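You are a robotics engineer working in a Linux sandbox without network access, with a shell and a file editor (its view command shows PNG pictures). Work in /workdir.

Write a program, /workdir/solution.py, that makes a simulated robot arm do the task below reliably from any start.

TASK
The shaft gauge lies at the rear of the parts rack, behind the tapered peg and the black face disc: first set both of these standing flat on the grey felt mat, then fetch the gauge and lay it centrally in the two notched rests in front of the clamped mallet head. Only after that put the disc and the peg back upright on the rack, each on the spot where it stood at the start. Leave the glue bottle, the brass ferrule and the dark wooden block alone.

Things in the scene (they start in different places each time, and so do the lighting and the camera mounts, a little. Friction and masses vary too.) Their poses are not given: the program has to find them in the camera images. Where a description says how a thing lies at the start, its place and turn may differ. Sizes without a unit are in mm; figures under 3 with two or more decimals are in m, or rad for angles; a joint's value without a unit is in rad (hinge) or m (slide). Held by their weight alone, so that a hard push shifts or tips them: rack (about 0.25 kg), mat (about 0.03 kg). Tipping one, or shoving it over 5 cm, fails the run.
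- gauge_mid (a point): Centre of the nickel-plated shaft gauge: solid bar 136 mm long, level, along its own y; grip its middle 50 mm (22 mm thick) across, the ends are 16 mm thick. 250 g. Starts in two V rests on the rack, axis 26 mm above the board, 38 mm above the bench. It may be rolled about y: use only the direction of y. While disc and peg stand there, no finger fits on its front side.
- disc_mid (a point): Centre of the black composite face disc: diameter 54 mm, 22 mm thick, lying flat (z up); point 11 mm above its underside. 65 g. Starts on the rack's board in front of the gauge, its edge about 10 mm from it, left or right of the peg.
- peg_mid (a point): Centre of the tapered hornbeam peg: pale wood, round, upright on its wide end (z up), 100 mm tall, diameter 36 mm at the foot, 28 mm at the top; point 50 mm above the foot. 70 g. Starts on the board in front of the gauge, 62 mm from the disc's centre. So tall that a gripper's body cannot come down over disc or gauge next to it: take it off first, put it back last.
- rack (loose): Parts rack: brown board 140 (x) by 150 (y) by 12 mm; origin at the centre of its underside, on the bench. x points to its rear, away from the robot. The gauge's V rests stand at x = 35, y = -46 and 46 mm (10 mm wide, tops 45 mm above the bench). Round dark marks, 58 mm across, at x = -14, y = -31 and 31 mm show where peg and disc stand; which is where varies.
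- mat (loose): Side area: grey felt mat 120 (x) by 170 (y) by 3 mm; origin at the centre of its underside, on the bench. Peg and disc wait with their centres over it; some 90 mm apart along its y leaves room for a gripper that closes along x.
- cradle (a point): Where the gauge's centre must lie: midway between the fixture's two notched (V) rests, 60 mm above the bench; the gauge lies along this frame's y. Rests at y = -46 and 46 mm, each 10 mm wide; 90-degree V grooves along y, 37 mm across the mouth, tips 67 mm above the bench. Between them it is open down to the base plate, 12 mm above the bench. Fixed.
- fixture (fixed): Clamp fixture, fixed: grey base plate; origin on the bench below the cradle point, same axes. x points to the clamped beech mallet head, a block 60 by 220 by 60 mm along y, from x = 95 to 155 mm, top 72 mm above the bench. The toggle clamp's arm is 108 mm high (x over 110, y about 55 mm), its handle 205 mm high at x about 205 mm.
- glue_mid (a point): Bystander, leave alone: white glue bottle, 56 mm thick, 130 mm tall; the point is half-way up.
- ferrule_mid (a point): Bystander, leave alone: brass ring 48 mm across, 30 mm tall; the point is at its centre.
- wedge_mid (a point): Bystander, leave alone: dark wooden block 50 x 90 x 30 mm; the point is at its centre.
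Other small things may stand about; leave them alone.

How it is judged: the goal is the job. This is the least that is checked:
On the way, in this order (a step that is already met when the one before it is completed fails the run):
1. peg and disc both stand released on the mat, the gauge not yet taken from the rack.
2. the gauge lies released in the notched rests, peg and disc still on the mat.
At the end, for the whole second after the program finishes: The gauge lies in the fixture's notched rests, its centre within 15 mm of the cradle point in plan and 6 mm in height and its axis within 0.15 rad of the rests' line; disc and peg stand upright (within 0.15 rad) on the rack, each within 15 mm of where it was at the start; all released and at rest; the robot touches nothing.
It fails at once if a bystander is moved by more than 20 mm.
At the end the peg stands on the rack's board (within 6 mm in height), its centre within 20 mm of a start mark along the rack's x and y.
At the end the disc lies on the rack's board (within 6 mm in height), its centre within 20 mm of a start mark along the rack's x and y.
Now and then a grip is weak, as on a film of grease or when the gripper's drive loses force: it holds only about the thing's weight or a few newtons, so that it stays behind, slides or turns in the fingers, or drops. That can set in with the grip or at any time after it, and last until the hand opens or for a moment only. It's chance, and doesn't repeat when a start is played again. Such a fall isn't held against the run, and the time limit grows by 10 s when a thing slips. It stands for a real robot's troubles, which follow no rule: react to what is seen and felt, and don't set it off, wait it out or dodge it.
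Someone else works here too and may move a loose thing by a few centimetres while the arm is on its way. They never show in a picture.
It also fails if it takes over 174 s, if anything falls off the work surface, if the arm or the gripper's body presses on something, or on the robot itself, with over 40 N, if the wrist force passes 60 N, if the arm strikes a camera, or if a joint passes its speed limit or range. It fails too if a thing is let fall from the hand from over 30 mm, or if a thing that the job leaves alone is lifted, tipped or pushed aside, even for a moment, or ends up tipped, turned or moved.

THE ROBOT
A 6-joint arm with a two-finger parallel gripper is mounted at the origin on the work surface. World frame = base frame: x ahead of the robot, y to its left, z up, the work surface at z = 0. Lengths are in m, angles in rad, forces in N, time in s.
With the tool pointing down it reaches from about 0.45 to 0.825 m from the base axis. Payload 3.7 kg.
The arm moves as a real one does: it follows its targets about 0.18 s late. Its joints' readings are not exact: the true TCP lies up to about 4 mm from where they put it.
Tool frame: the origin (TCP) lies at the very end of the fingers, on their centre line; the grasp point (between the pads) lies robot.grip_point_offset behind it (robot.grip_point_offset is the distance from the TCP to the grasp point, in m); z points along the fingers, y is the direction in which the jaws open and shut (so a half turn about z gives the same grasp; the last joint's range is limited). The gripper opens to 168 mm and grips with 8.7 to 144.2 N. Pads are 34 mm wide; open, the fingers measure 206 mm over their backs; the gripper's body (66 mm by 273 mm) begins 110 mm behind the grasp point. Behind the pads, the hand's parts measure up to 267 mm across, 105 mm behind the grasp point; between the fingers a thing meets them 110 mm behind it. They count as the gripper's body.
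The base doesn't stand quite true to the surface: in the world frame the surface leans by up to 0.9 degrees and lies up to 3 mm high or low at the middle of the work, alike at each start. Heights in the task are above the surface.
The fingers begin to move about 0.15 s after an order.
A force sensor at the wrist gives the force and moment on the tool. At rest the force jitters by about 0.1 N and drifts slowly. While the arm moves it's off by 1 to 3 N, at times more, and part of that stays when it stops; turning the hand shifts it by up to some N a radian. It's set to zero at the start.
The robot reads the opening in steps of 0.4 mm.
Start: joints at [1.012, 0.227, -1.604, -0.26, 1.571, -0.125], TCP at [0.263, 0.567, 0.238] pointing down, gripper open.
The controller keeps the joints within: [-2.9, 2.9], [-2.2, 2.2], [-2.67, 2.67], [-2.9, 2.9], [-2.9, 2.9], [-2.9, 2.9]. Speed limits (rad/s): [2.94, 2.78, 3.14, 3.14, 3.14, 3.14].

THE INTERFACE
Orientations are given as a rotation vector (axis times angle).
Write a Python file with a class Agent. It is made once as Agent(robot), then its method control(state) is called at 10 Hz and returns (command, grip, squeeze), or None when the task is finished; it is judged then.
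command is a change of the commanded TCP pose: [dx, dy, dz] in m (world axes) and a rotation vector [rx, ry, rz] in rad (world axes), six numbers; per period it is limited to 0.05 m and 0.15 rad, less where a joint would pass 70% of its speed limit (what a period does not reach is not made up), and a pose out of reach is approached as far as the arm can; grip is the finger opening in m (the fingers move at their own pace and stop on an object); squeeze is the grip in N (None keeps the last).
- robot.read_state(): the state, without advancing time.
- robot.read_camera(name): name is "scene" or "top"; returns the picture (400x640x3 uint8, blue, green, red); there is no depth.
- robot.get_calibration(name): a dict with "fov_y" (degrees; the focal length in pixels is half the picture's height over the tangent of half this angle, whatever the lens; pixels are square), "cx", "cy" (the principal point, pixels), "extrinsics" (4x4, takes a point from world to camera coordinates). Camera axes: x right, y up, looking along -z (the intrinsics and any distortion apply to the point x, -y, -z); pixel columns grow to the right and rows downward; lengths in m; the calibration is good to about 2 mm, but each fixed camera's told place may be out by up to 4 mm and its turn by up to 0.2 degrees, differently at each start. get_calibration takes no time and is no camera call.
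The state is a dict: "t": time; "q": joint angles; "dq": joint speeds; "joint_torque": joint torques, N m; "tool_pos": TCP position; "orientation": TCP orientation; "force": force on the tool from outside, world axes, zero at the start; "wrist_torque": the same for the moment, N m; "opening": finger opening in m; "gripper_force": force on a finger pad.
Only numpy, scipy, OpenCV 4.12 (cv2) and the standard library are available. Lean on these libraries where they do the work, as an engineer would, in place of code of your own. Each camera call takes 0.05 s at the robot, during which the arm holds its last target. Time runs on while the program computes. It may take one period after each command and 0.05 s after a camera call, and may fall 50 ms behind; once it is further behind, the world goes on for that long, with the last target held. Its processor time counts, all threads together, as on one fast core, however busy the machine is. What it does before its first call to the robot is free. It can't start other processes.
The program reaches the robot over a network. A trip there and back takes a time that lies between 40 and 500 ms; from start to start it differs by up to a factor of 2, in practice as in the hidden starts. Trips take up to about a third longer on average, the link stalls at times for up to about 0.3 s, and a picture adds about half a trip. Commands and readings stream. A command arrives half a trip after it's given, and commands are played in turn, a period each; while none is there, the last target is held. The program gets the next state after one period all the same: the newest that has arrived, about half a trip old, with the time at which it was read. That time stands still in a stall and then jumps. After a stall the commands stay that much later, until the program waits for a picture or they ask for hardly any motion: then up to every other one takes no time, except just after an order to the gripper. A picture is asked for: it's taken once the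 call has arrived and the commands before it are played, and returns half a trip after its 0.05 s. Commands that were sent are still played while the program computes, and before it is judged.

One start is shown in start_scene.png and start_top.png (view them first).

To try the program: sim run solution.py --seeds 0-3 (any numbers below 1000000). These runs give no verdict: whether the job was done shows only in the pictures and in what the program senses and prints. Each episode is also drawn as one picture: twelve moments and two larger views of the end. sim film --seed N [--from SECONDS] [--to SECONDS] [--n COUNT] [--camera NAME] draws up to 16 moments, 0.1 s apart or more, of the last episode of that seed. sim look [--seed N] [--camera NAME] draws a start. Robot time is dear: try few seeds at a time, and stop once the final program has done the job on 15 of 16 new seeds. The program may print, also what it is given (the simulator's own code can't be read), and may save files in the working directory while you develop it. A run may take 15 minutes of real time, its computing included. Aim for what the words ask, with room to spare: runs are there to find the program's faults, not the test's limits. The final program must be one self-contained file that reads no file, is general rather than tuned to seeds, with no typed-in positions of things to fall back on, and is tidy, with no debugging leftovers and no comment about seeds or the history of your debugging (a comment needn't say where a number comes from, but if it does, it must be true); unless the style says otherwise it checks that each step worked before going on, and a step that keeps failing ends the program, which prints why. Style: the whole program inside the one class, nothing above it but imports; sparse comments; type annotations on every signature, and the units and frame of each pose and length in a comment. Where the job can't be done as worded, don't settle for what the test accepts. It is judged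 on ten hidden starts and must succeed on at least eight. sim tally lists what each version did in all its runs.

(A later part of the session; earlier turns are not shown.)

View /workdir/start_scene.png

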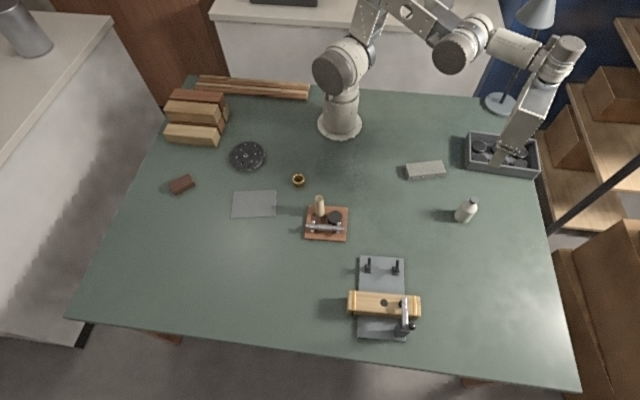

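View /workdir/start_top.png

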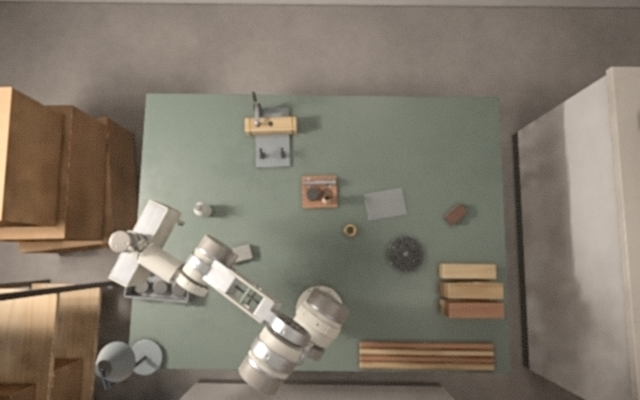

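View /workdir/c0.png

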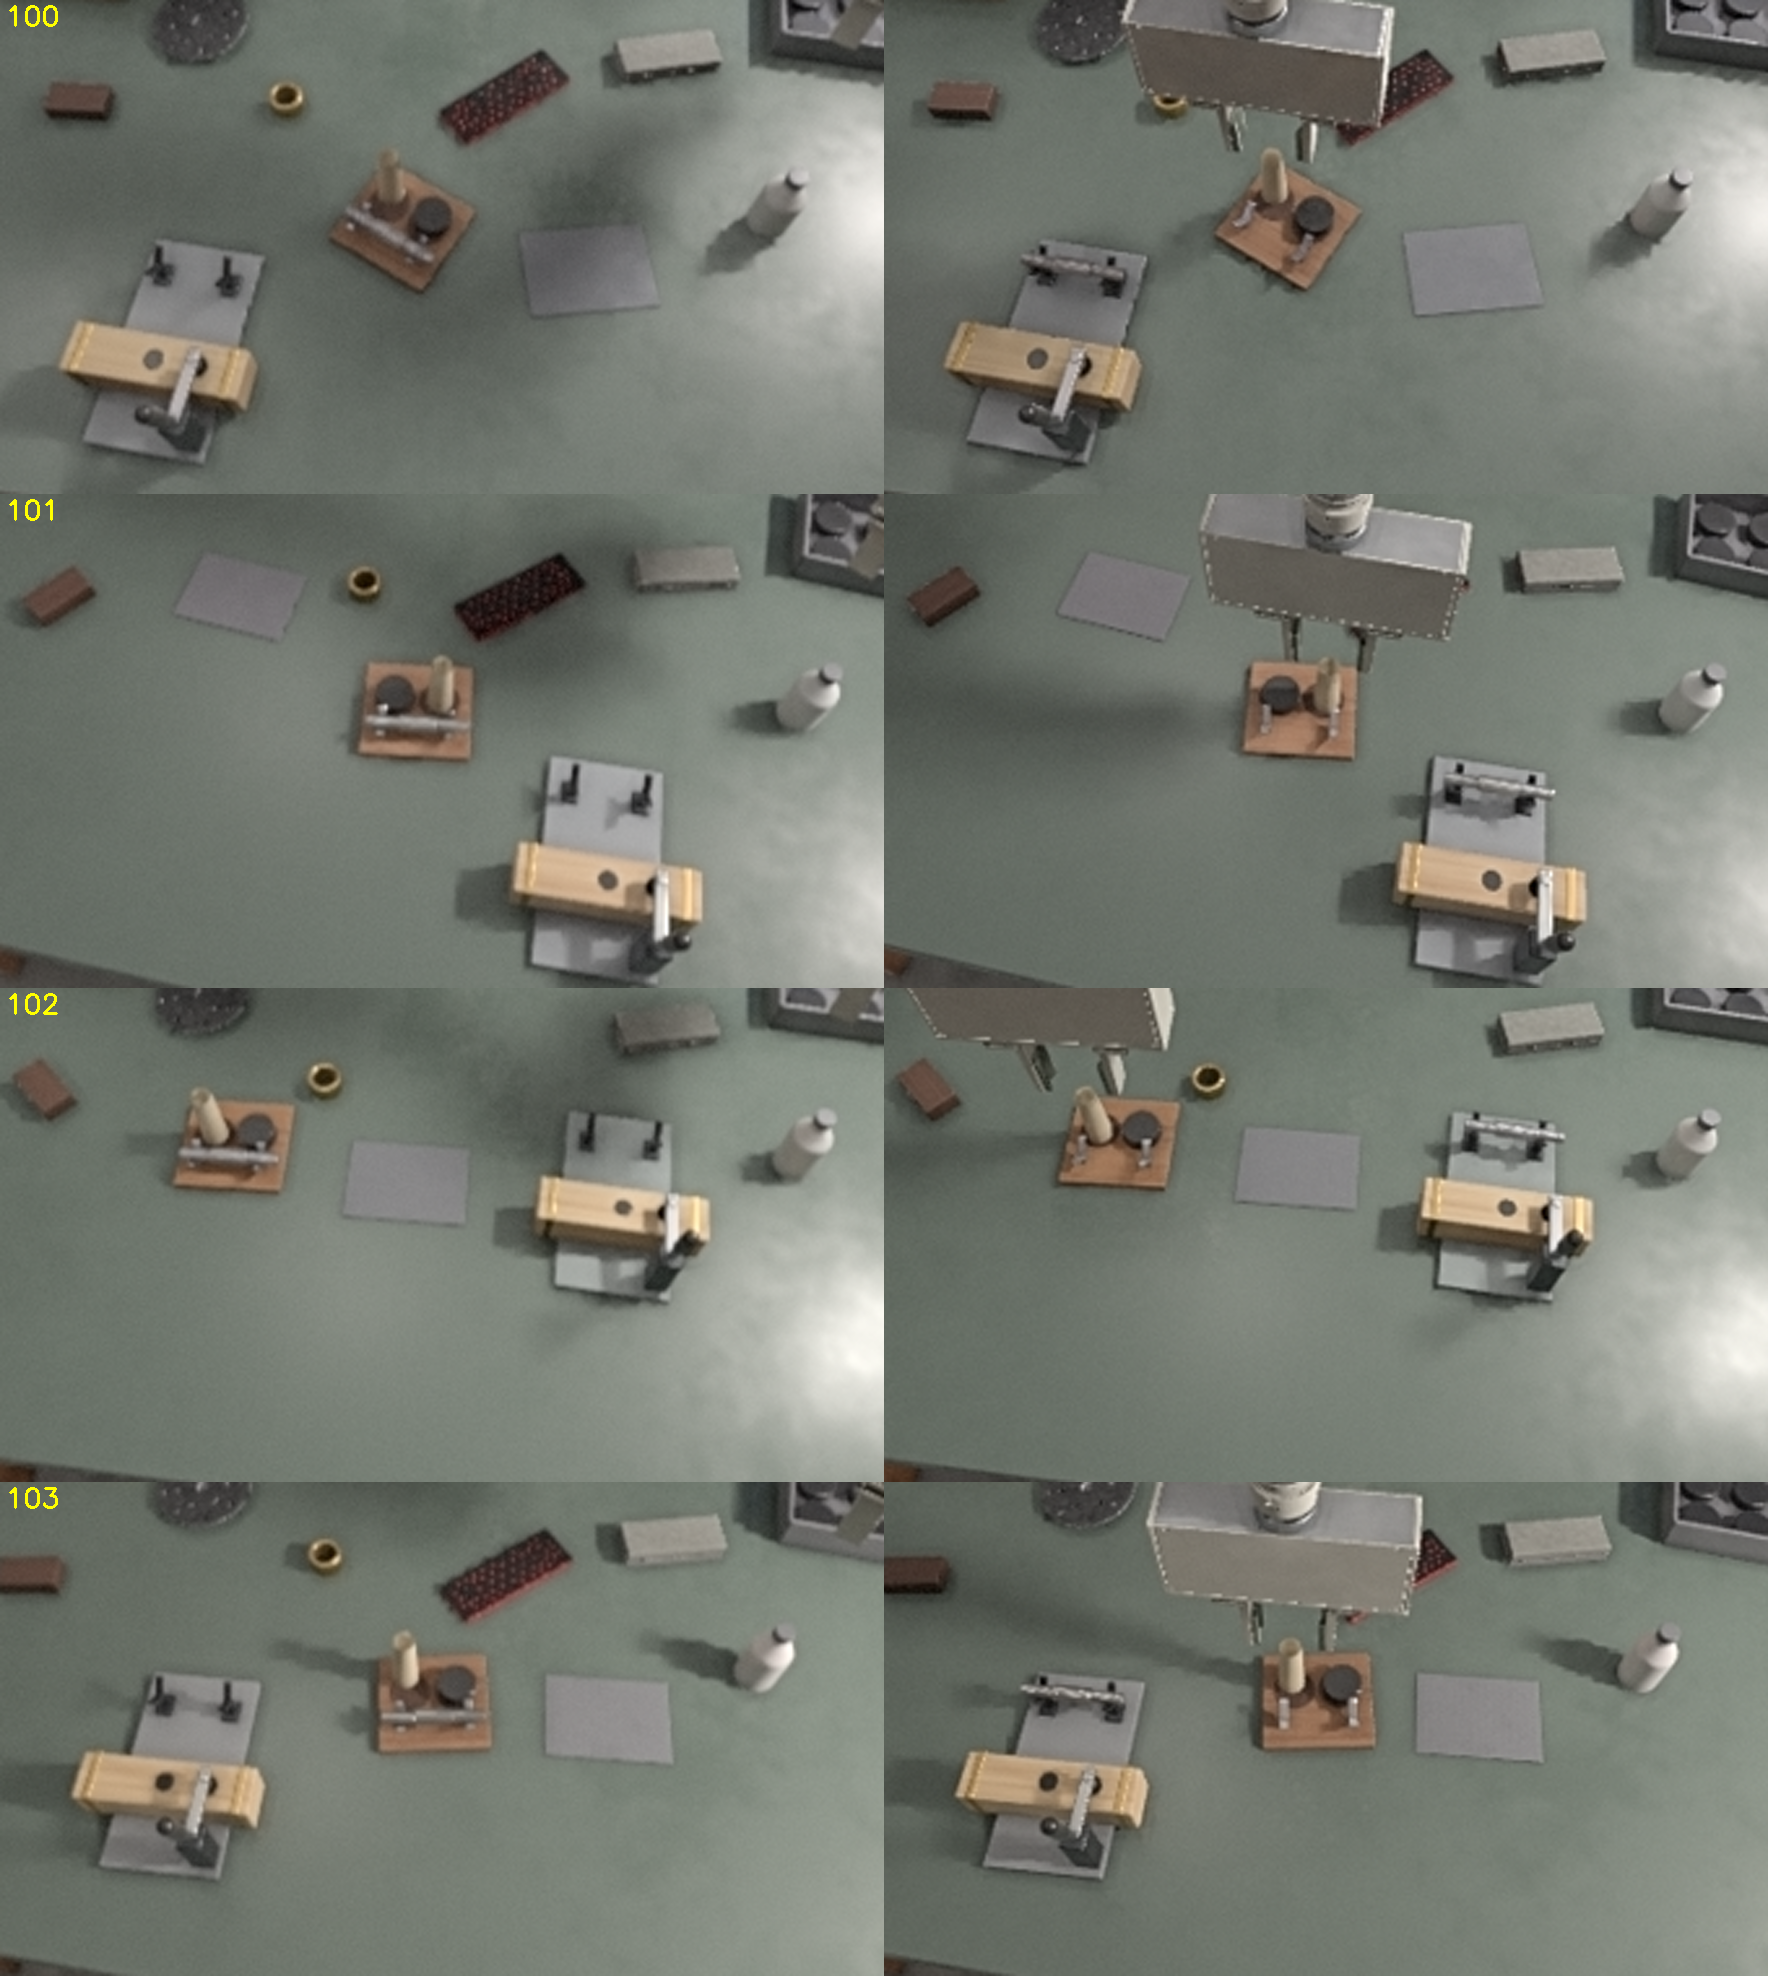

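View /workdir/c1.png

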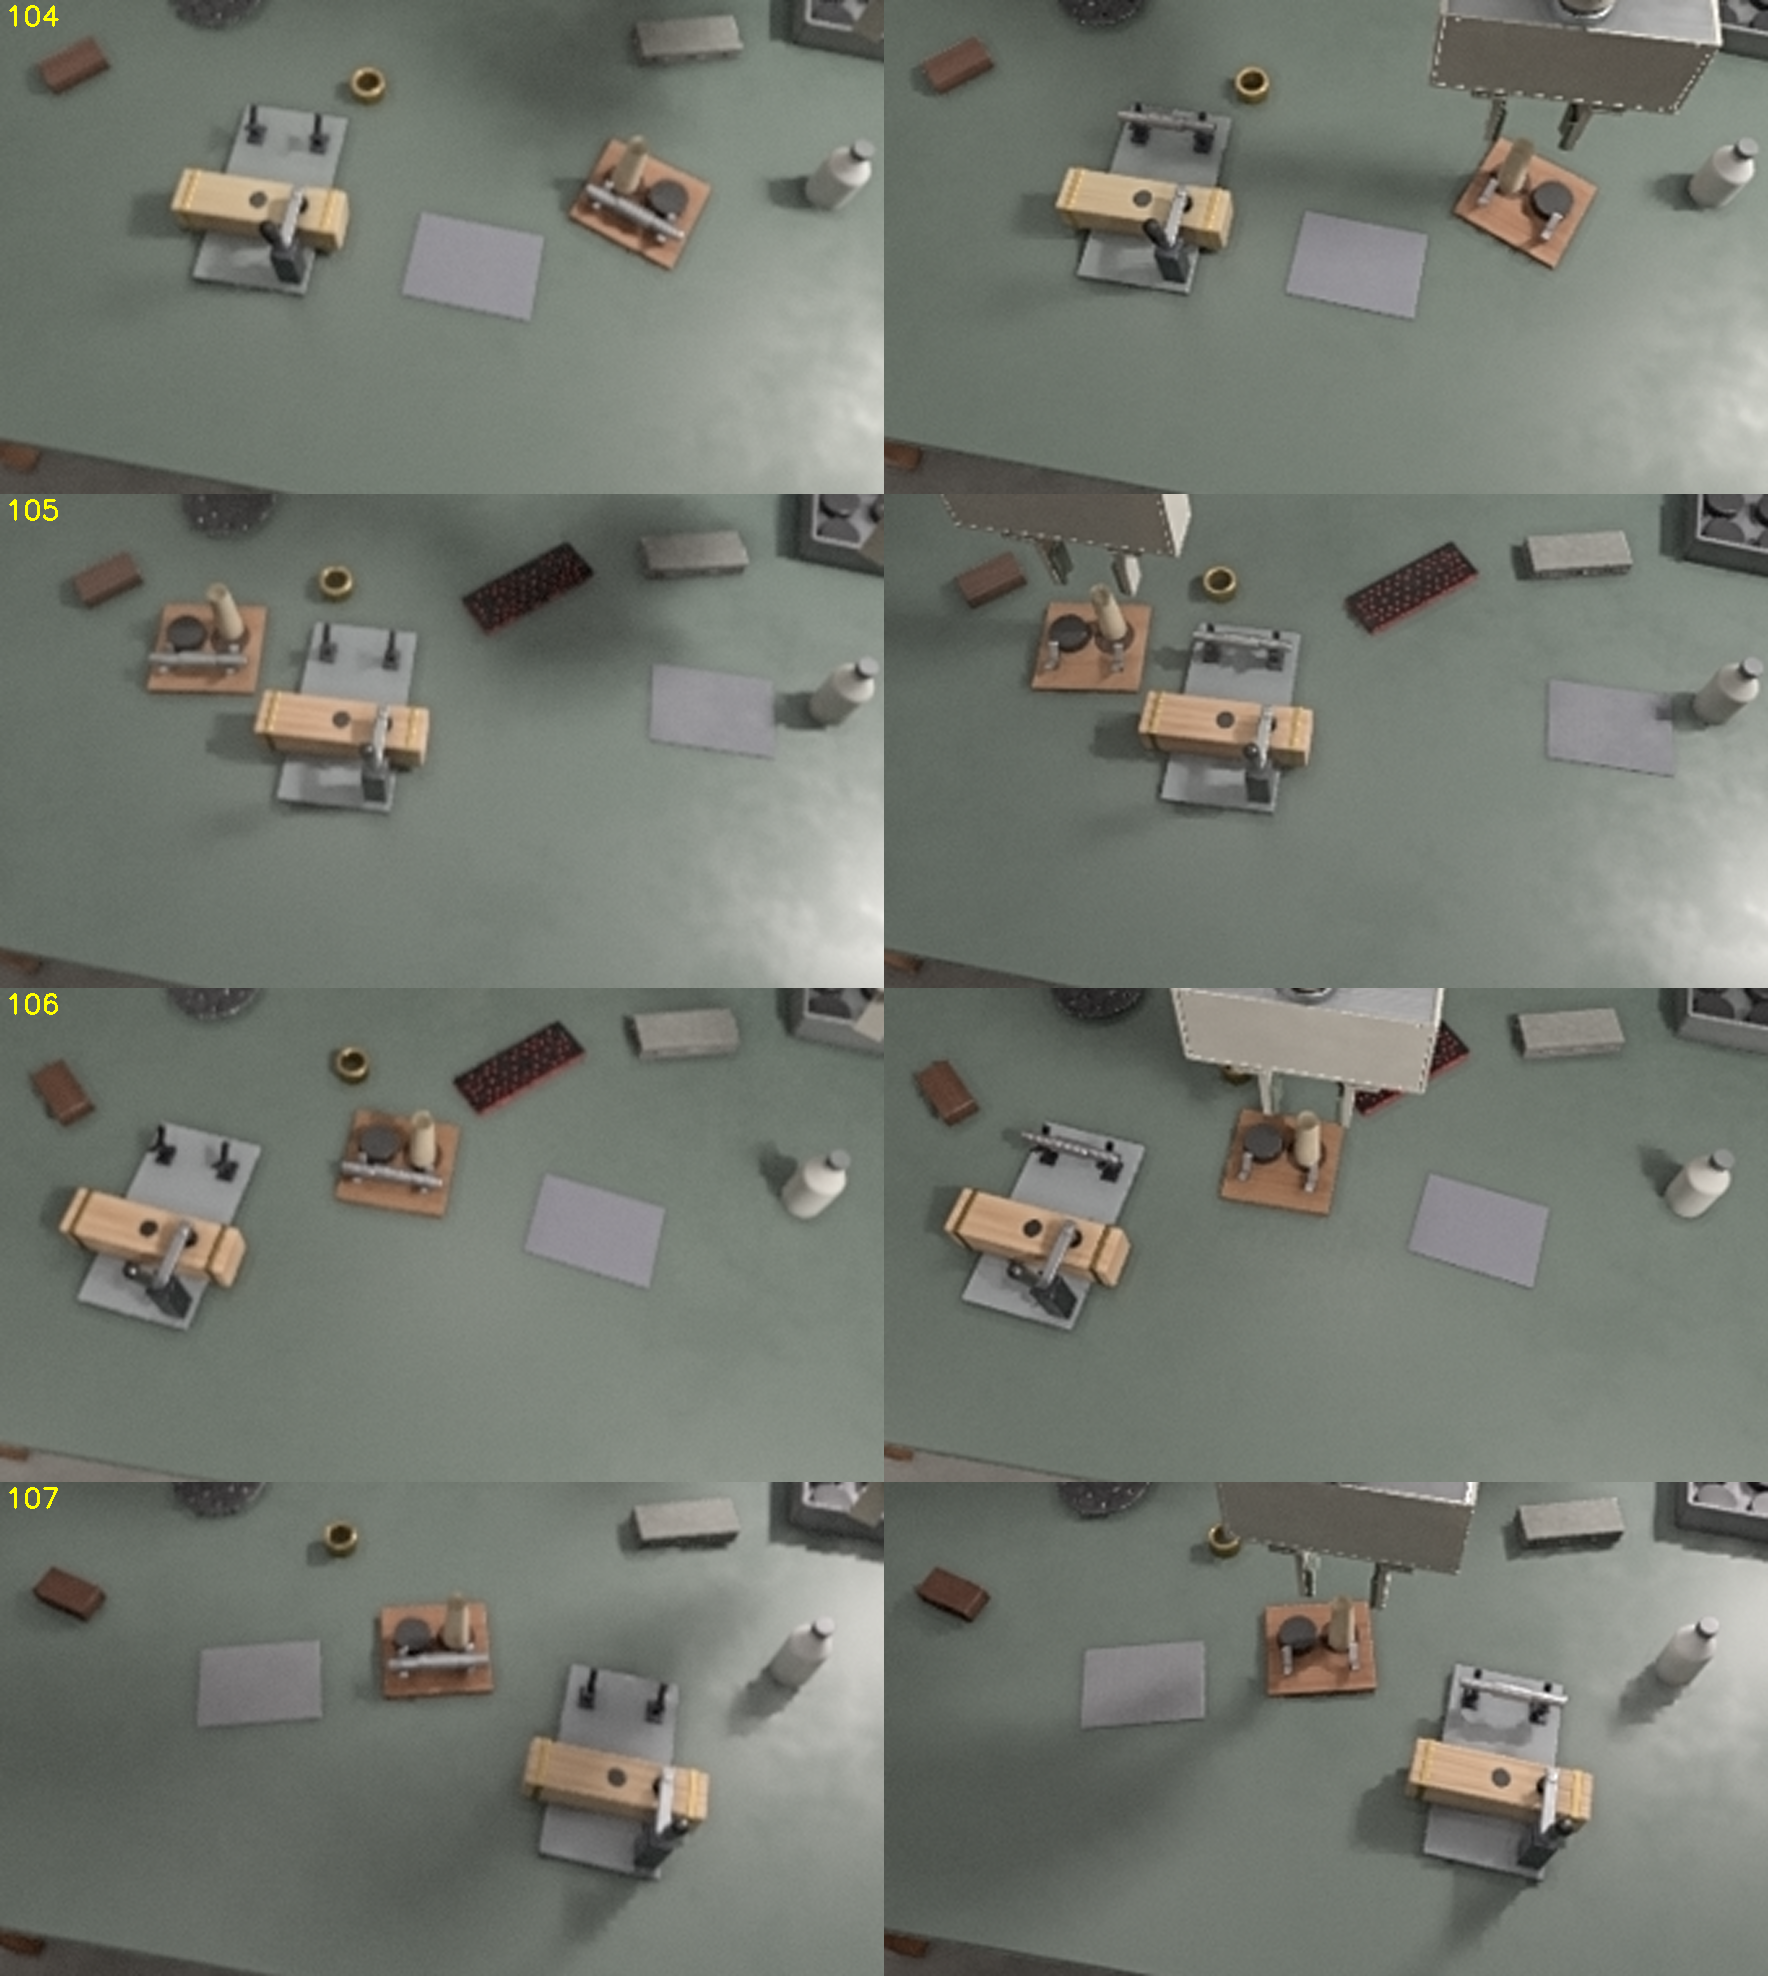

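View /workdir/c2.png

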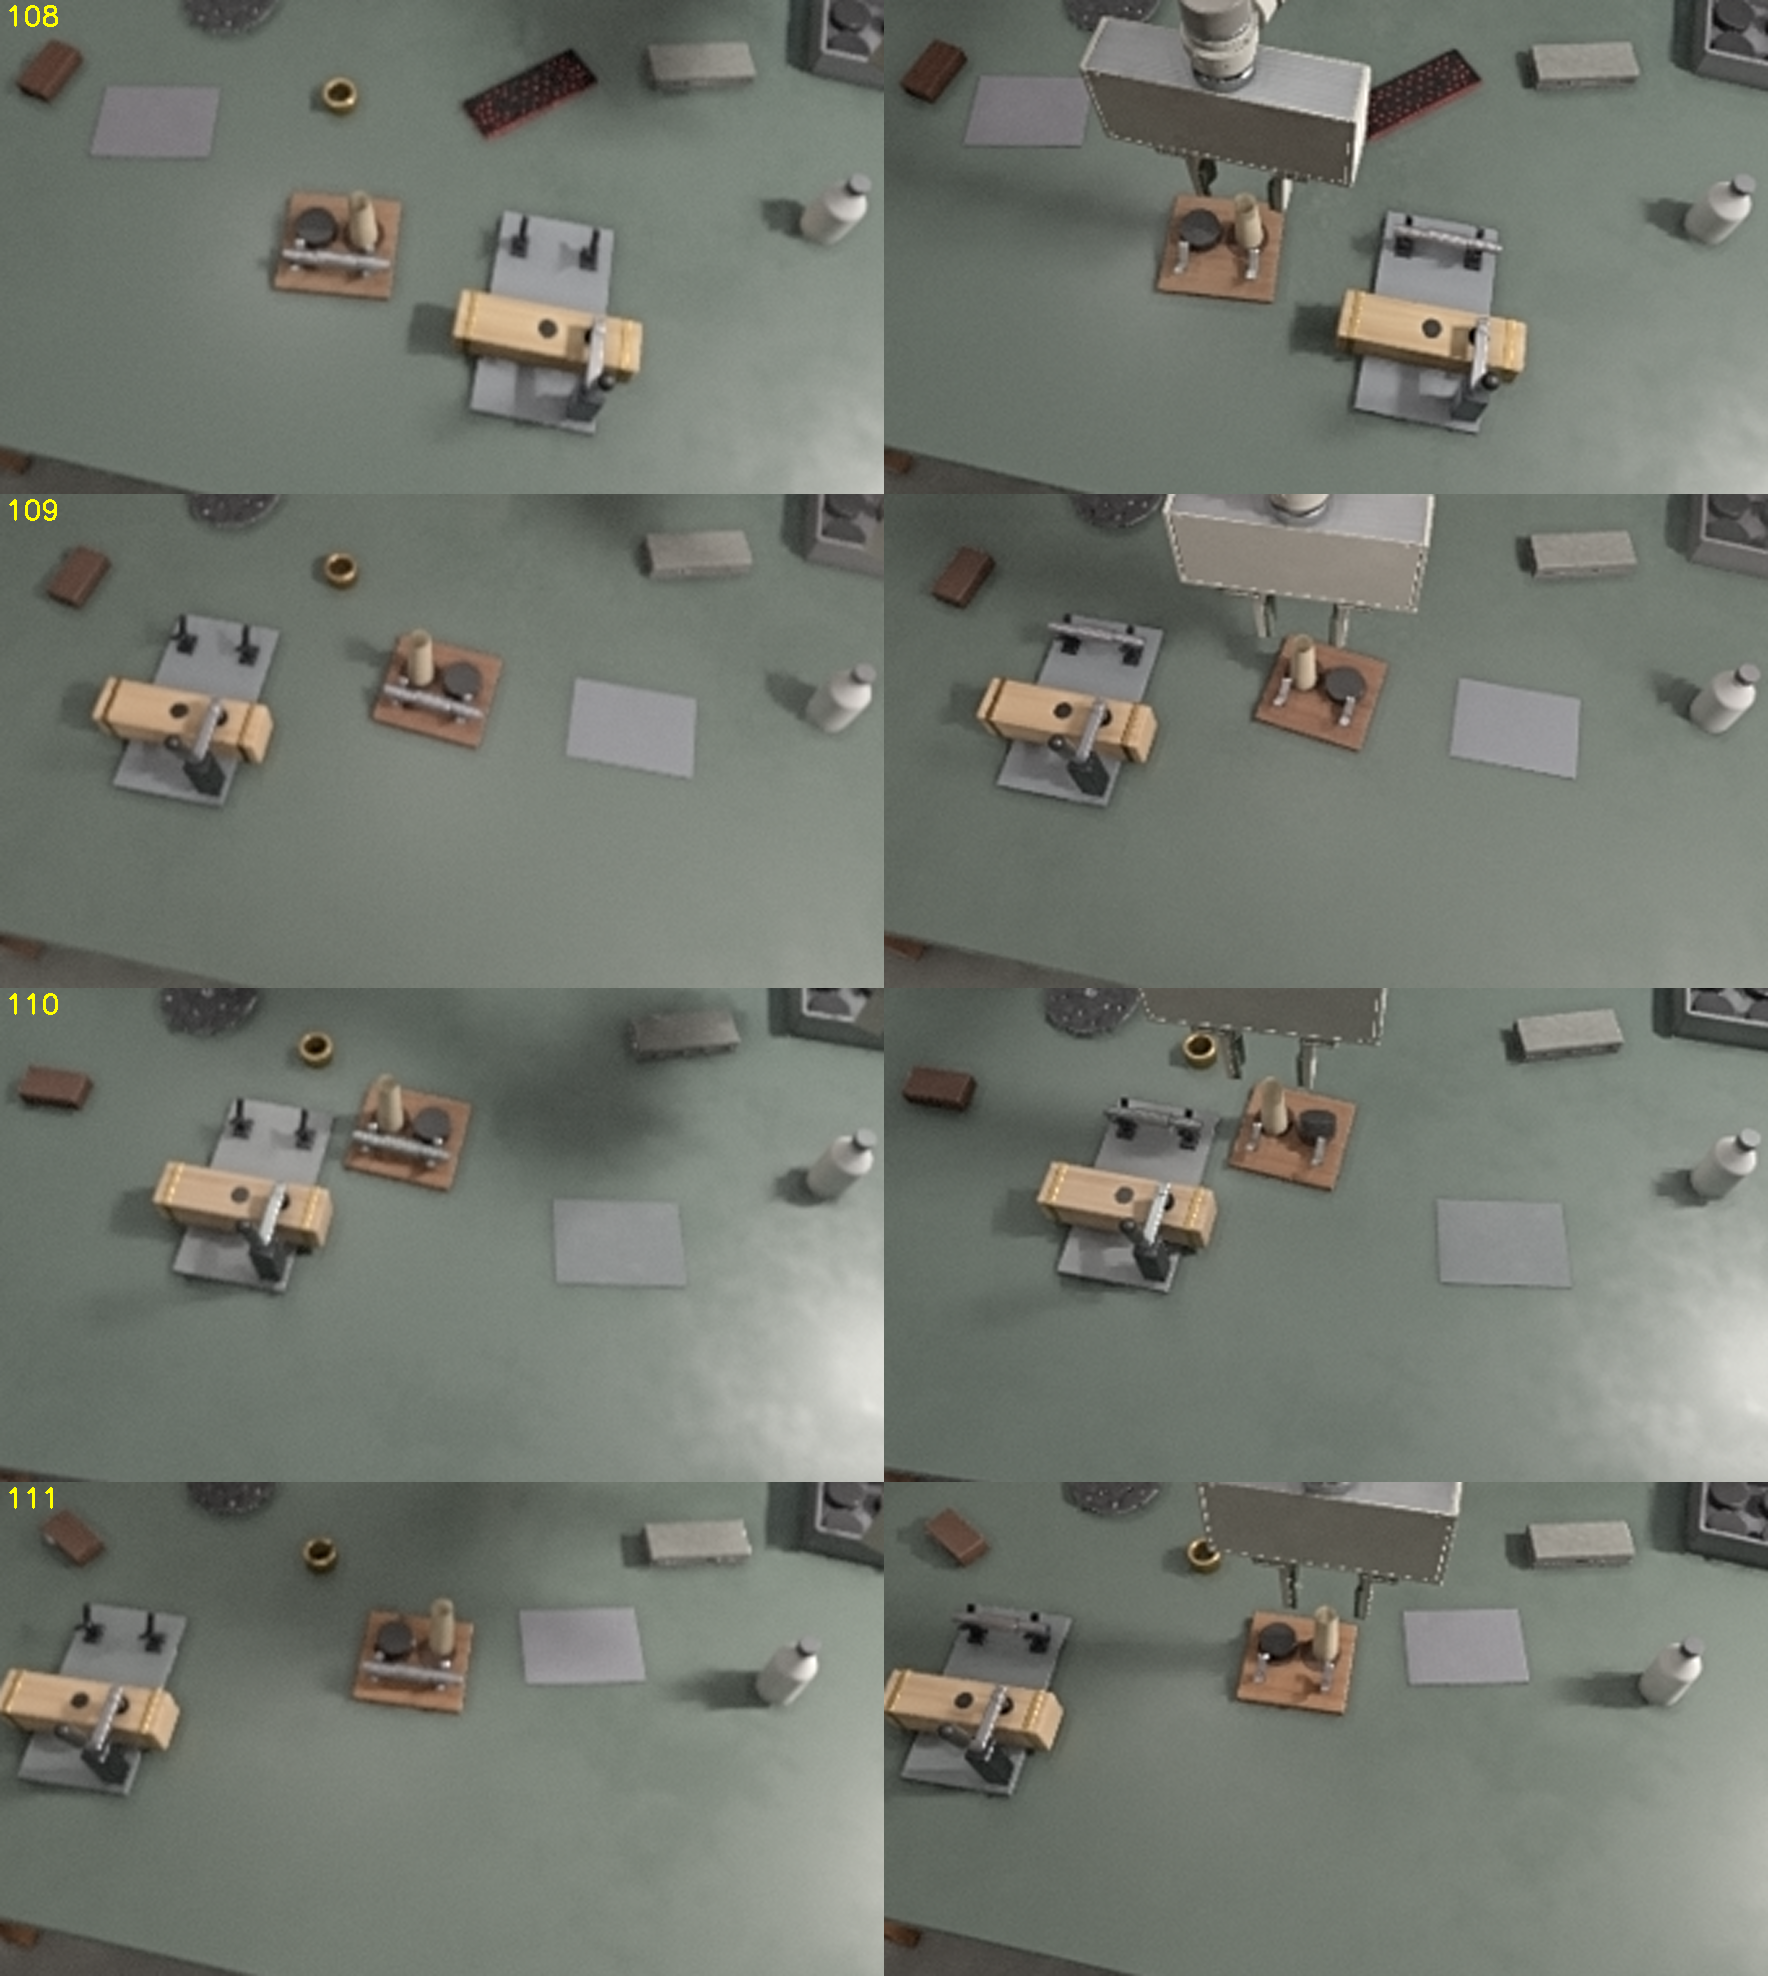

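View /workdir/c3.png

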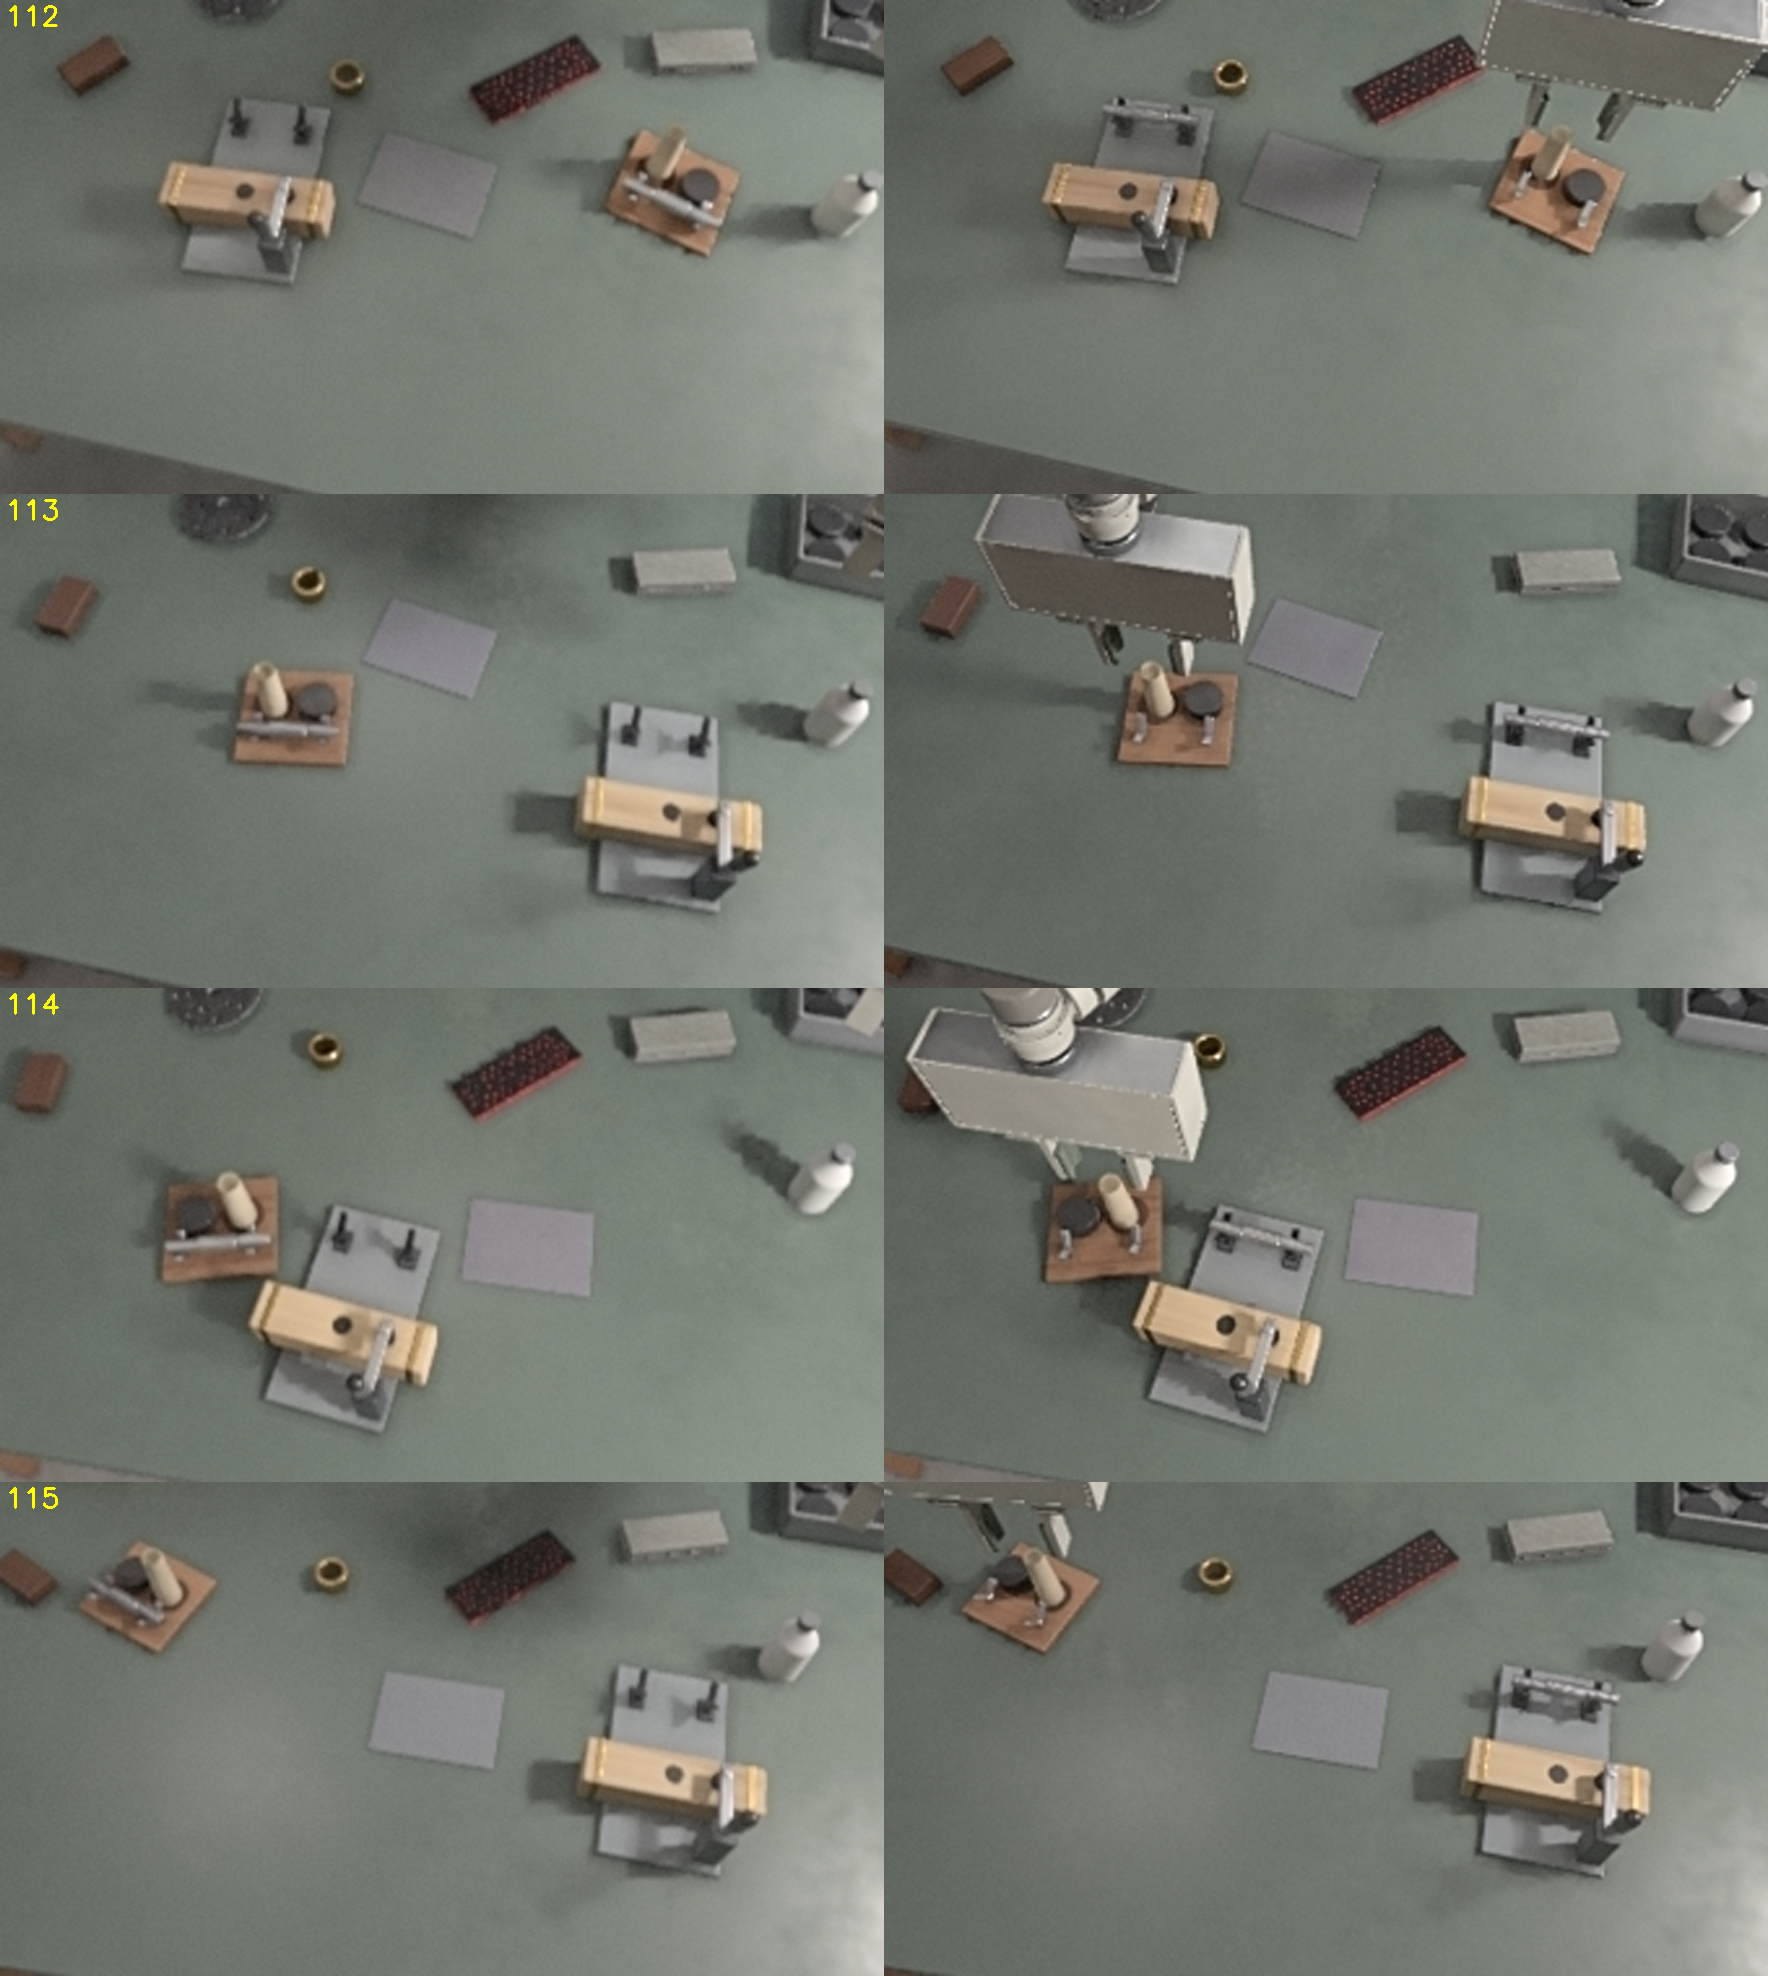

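```bash
cd /workdir; sim film --seed 110 --from 60 --to 68 --n 16; sim tally | tail -4; python3 - <<'E'
import cv2,numpy as np
T=[]
for i,j,c in((2,2,(410,140)),(3,1,(293,222))):
    im=cv2.imread(f'c{i}.png')[494*j:494*(j+1)]
    T.append(np.hstack([cv2.resize(im[c[1]-80:c[1]+80,o+c[0]-90:o+c[0]+90],None,fx=4,fy=4,interpolation=cv2.INTER_CUBIC) for o in(0,884)]))
cv2.imwrite('p.png',np.vstack(T))
E
```

View /workdir/p.png

```text
picture: /workdir/pics/part_3_110.png
version 8, dbg.py: 3 runs, on seeds 11-13; peak wrist force 45 N, highest fall 11 mm, largest shift of a thing to be left alone 5 mm
version 9, dbg.py: 4 runs, on seeds 14-17; peak wrist force 21 N, highest fall 4 mm, largest shift of a thing to be left alone 292 mm
version 10, dbg.py: 2 runs, on seeds 15-16; peak wrist force 19 N, highest fall 2 mm, largest shift of a thing to be left alone 429 mm
version 11, solution.py as it stands: 16 runs, on seeds 100-115; peak wrist force 30 N, highest fall 5 mm, largest shift of a thing to be left alone 19 mm
```

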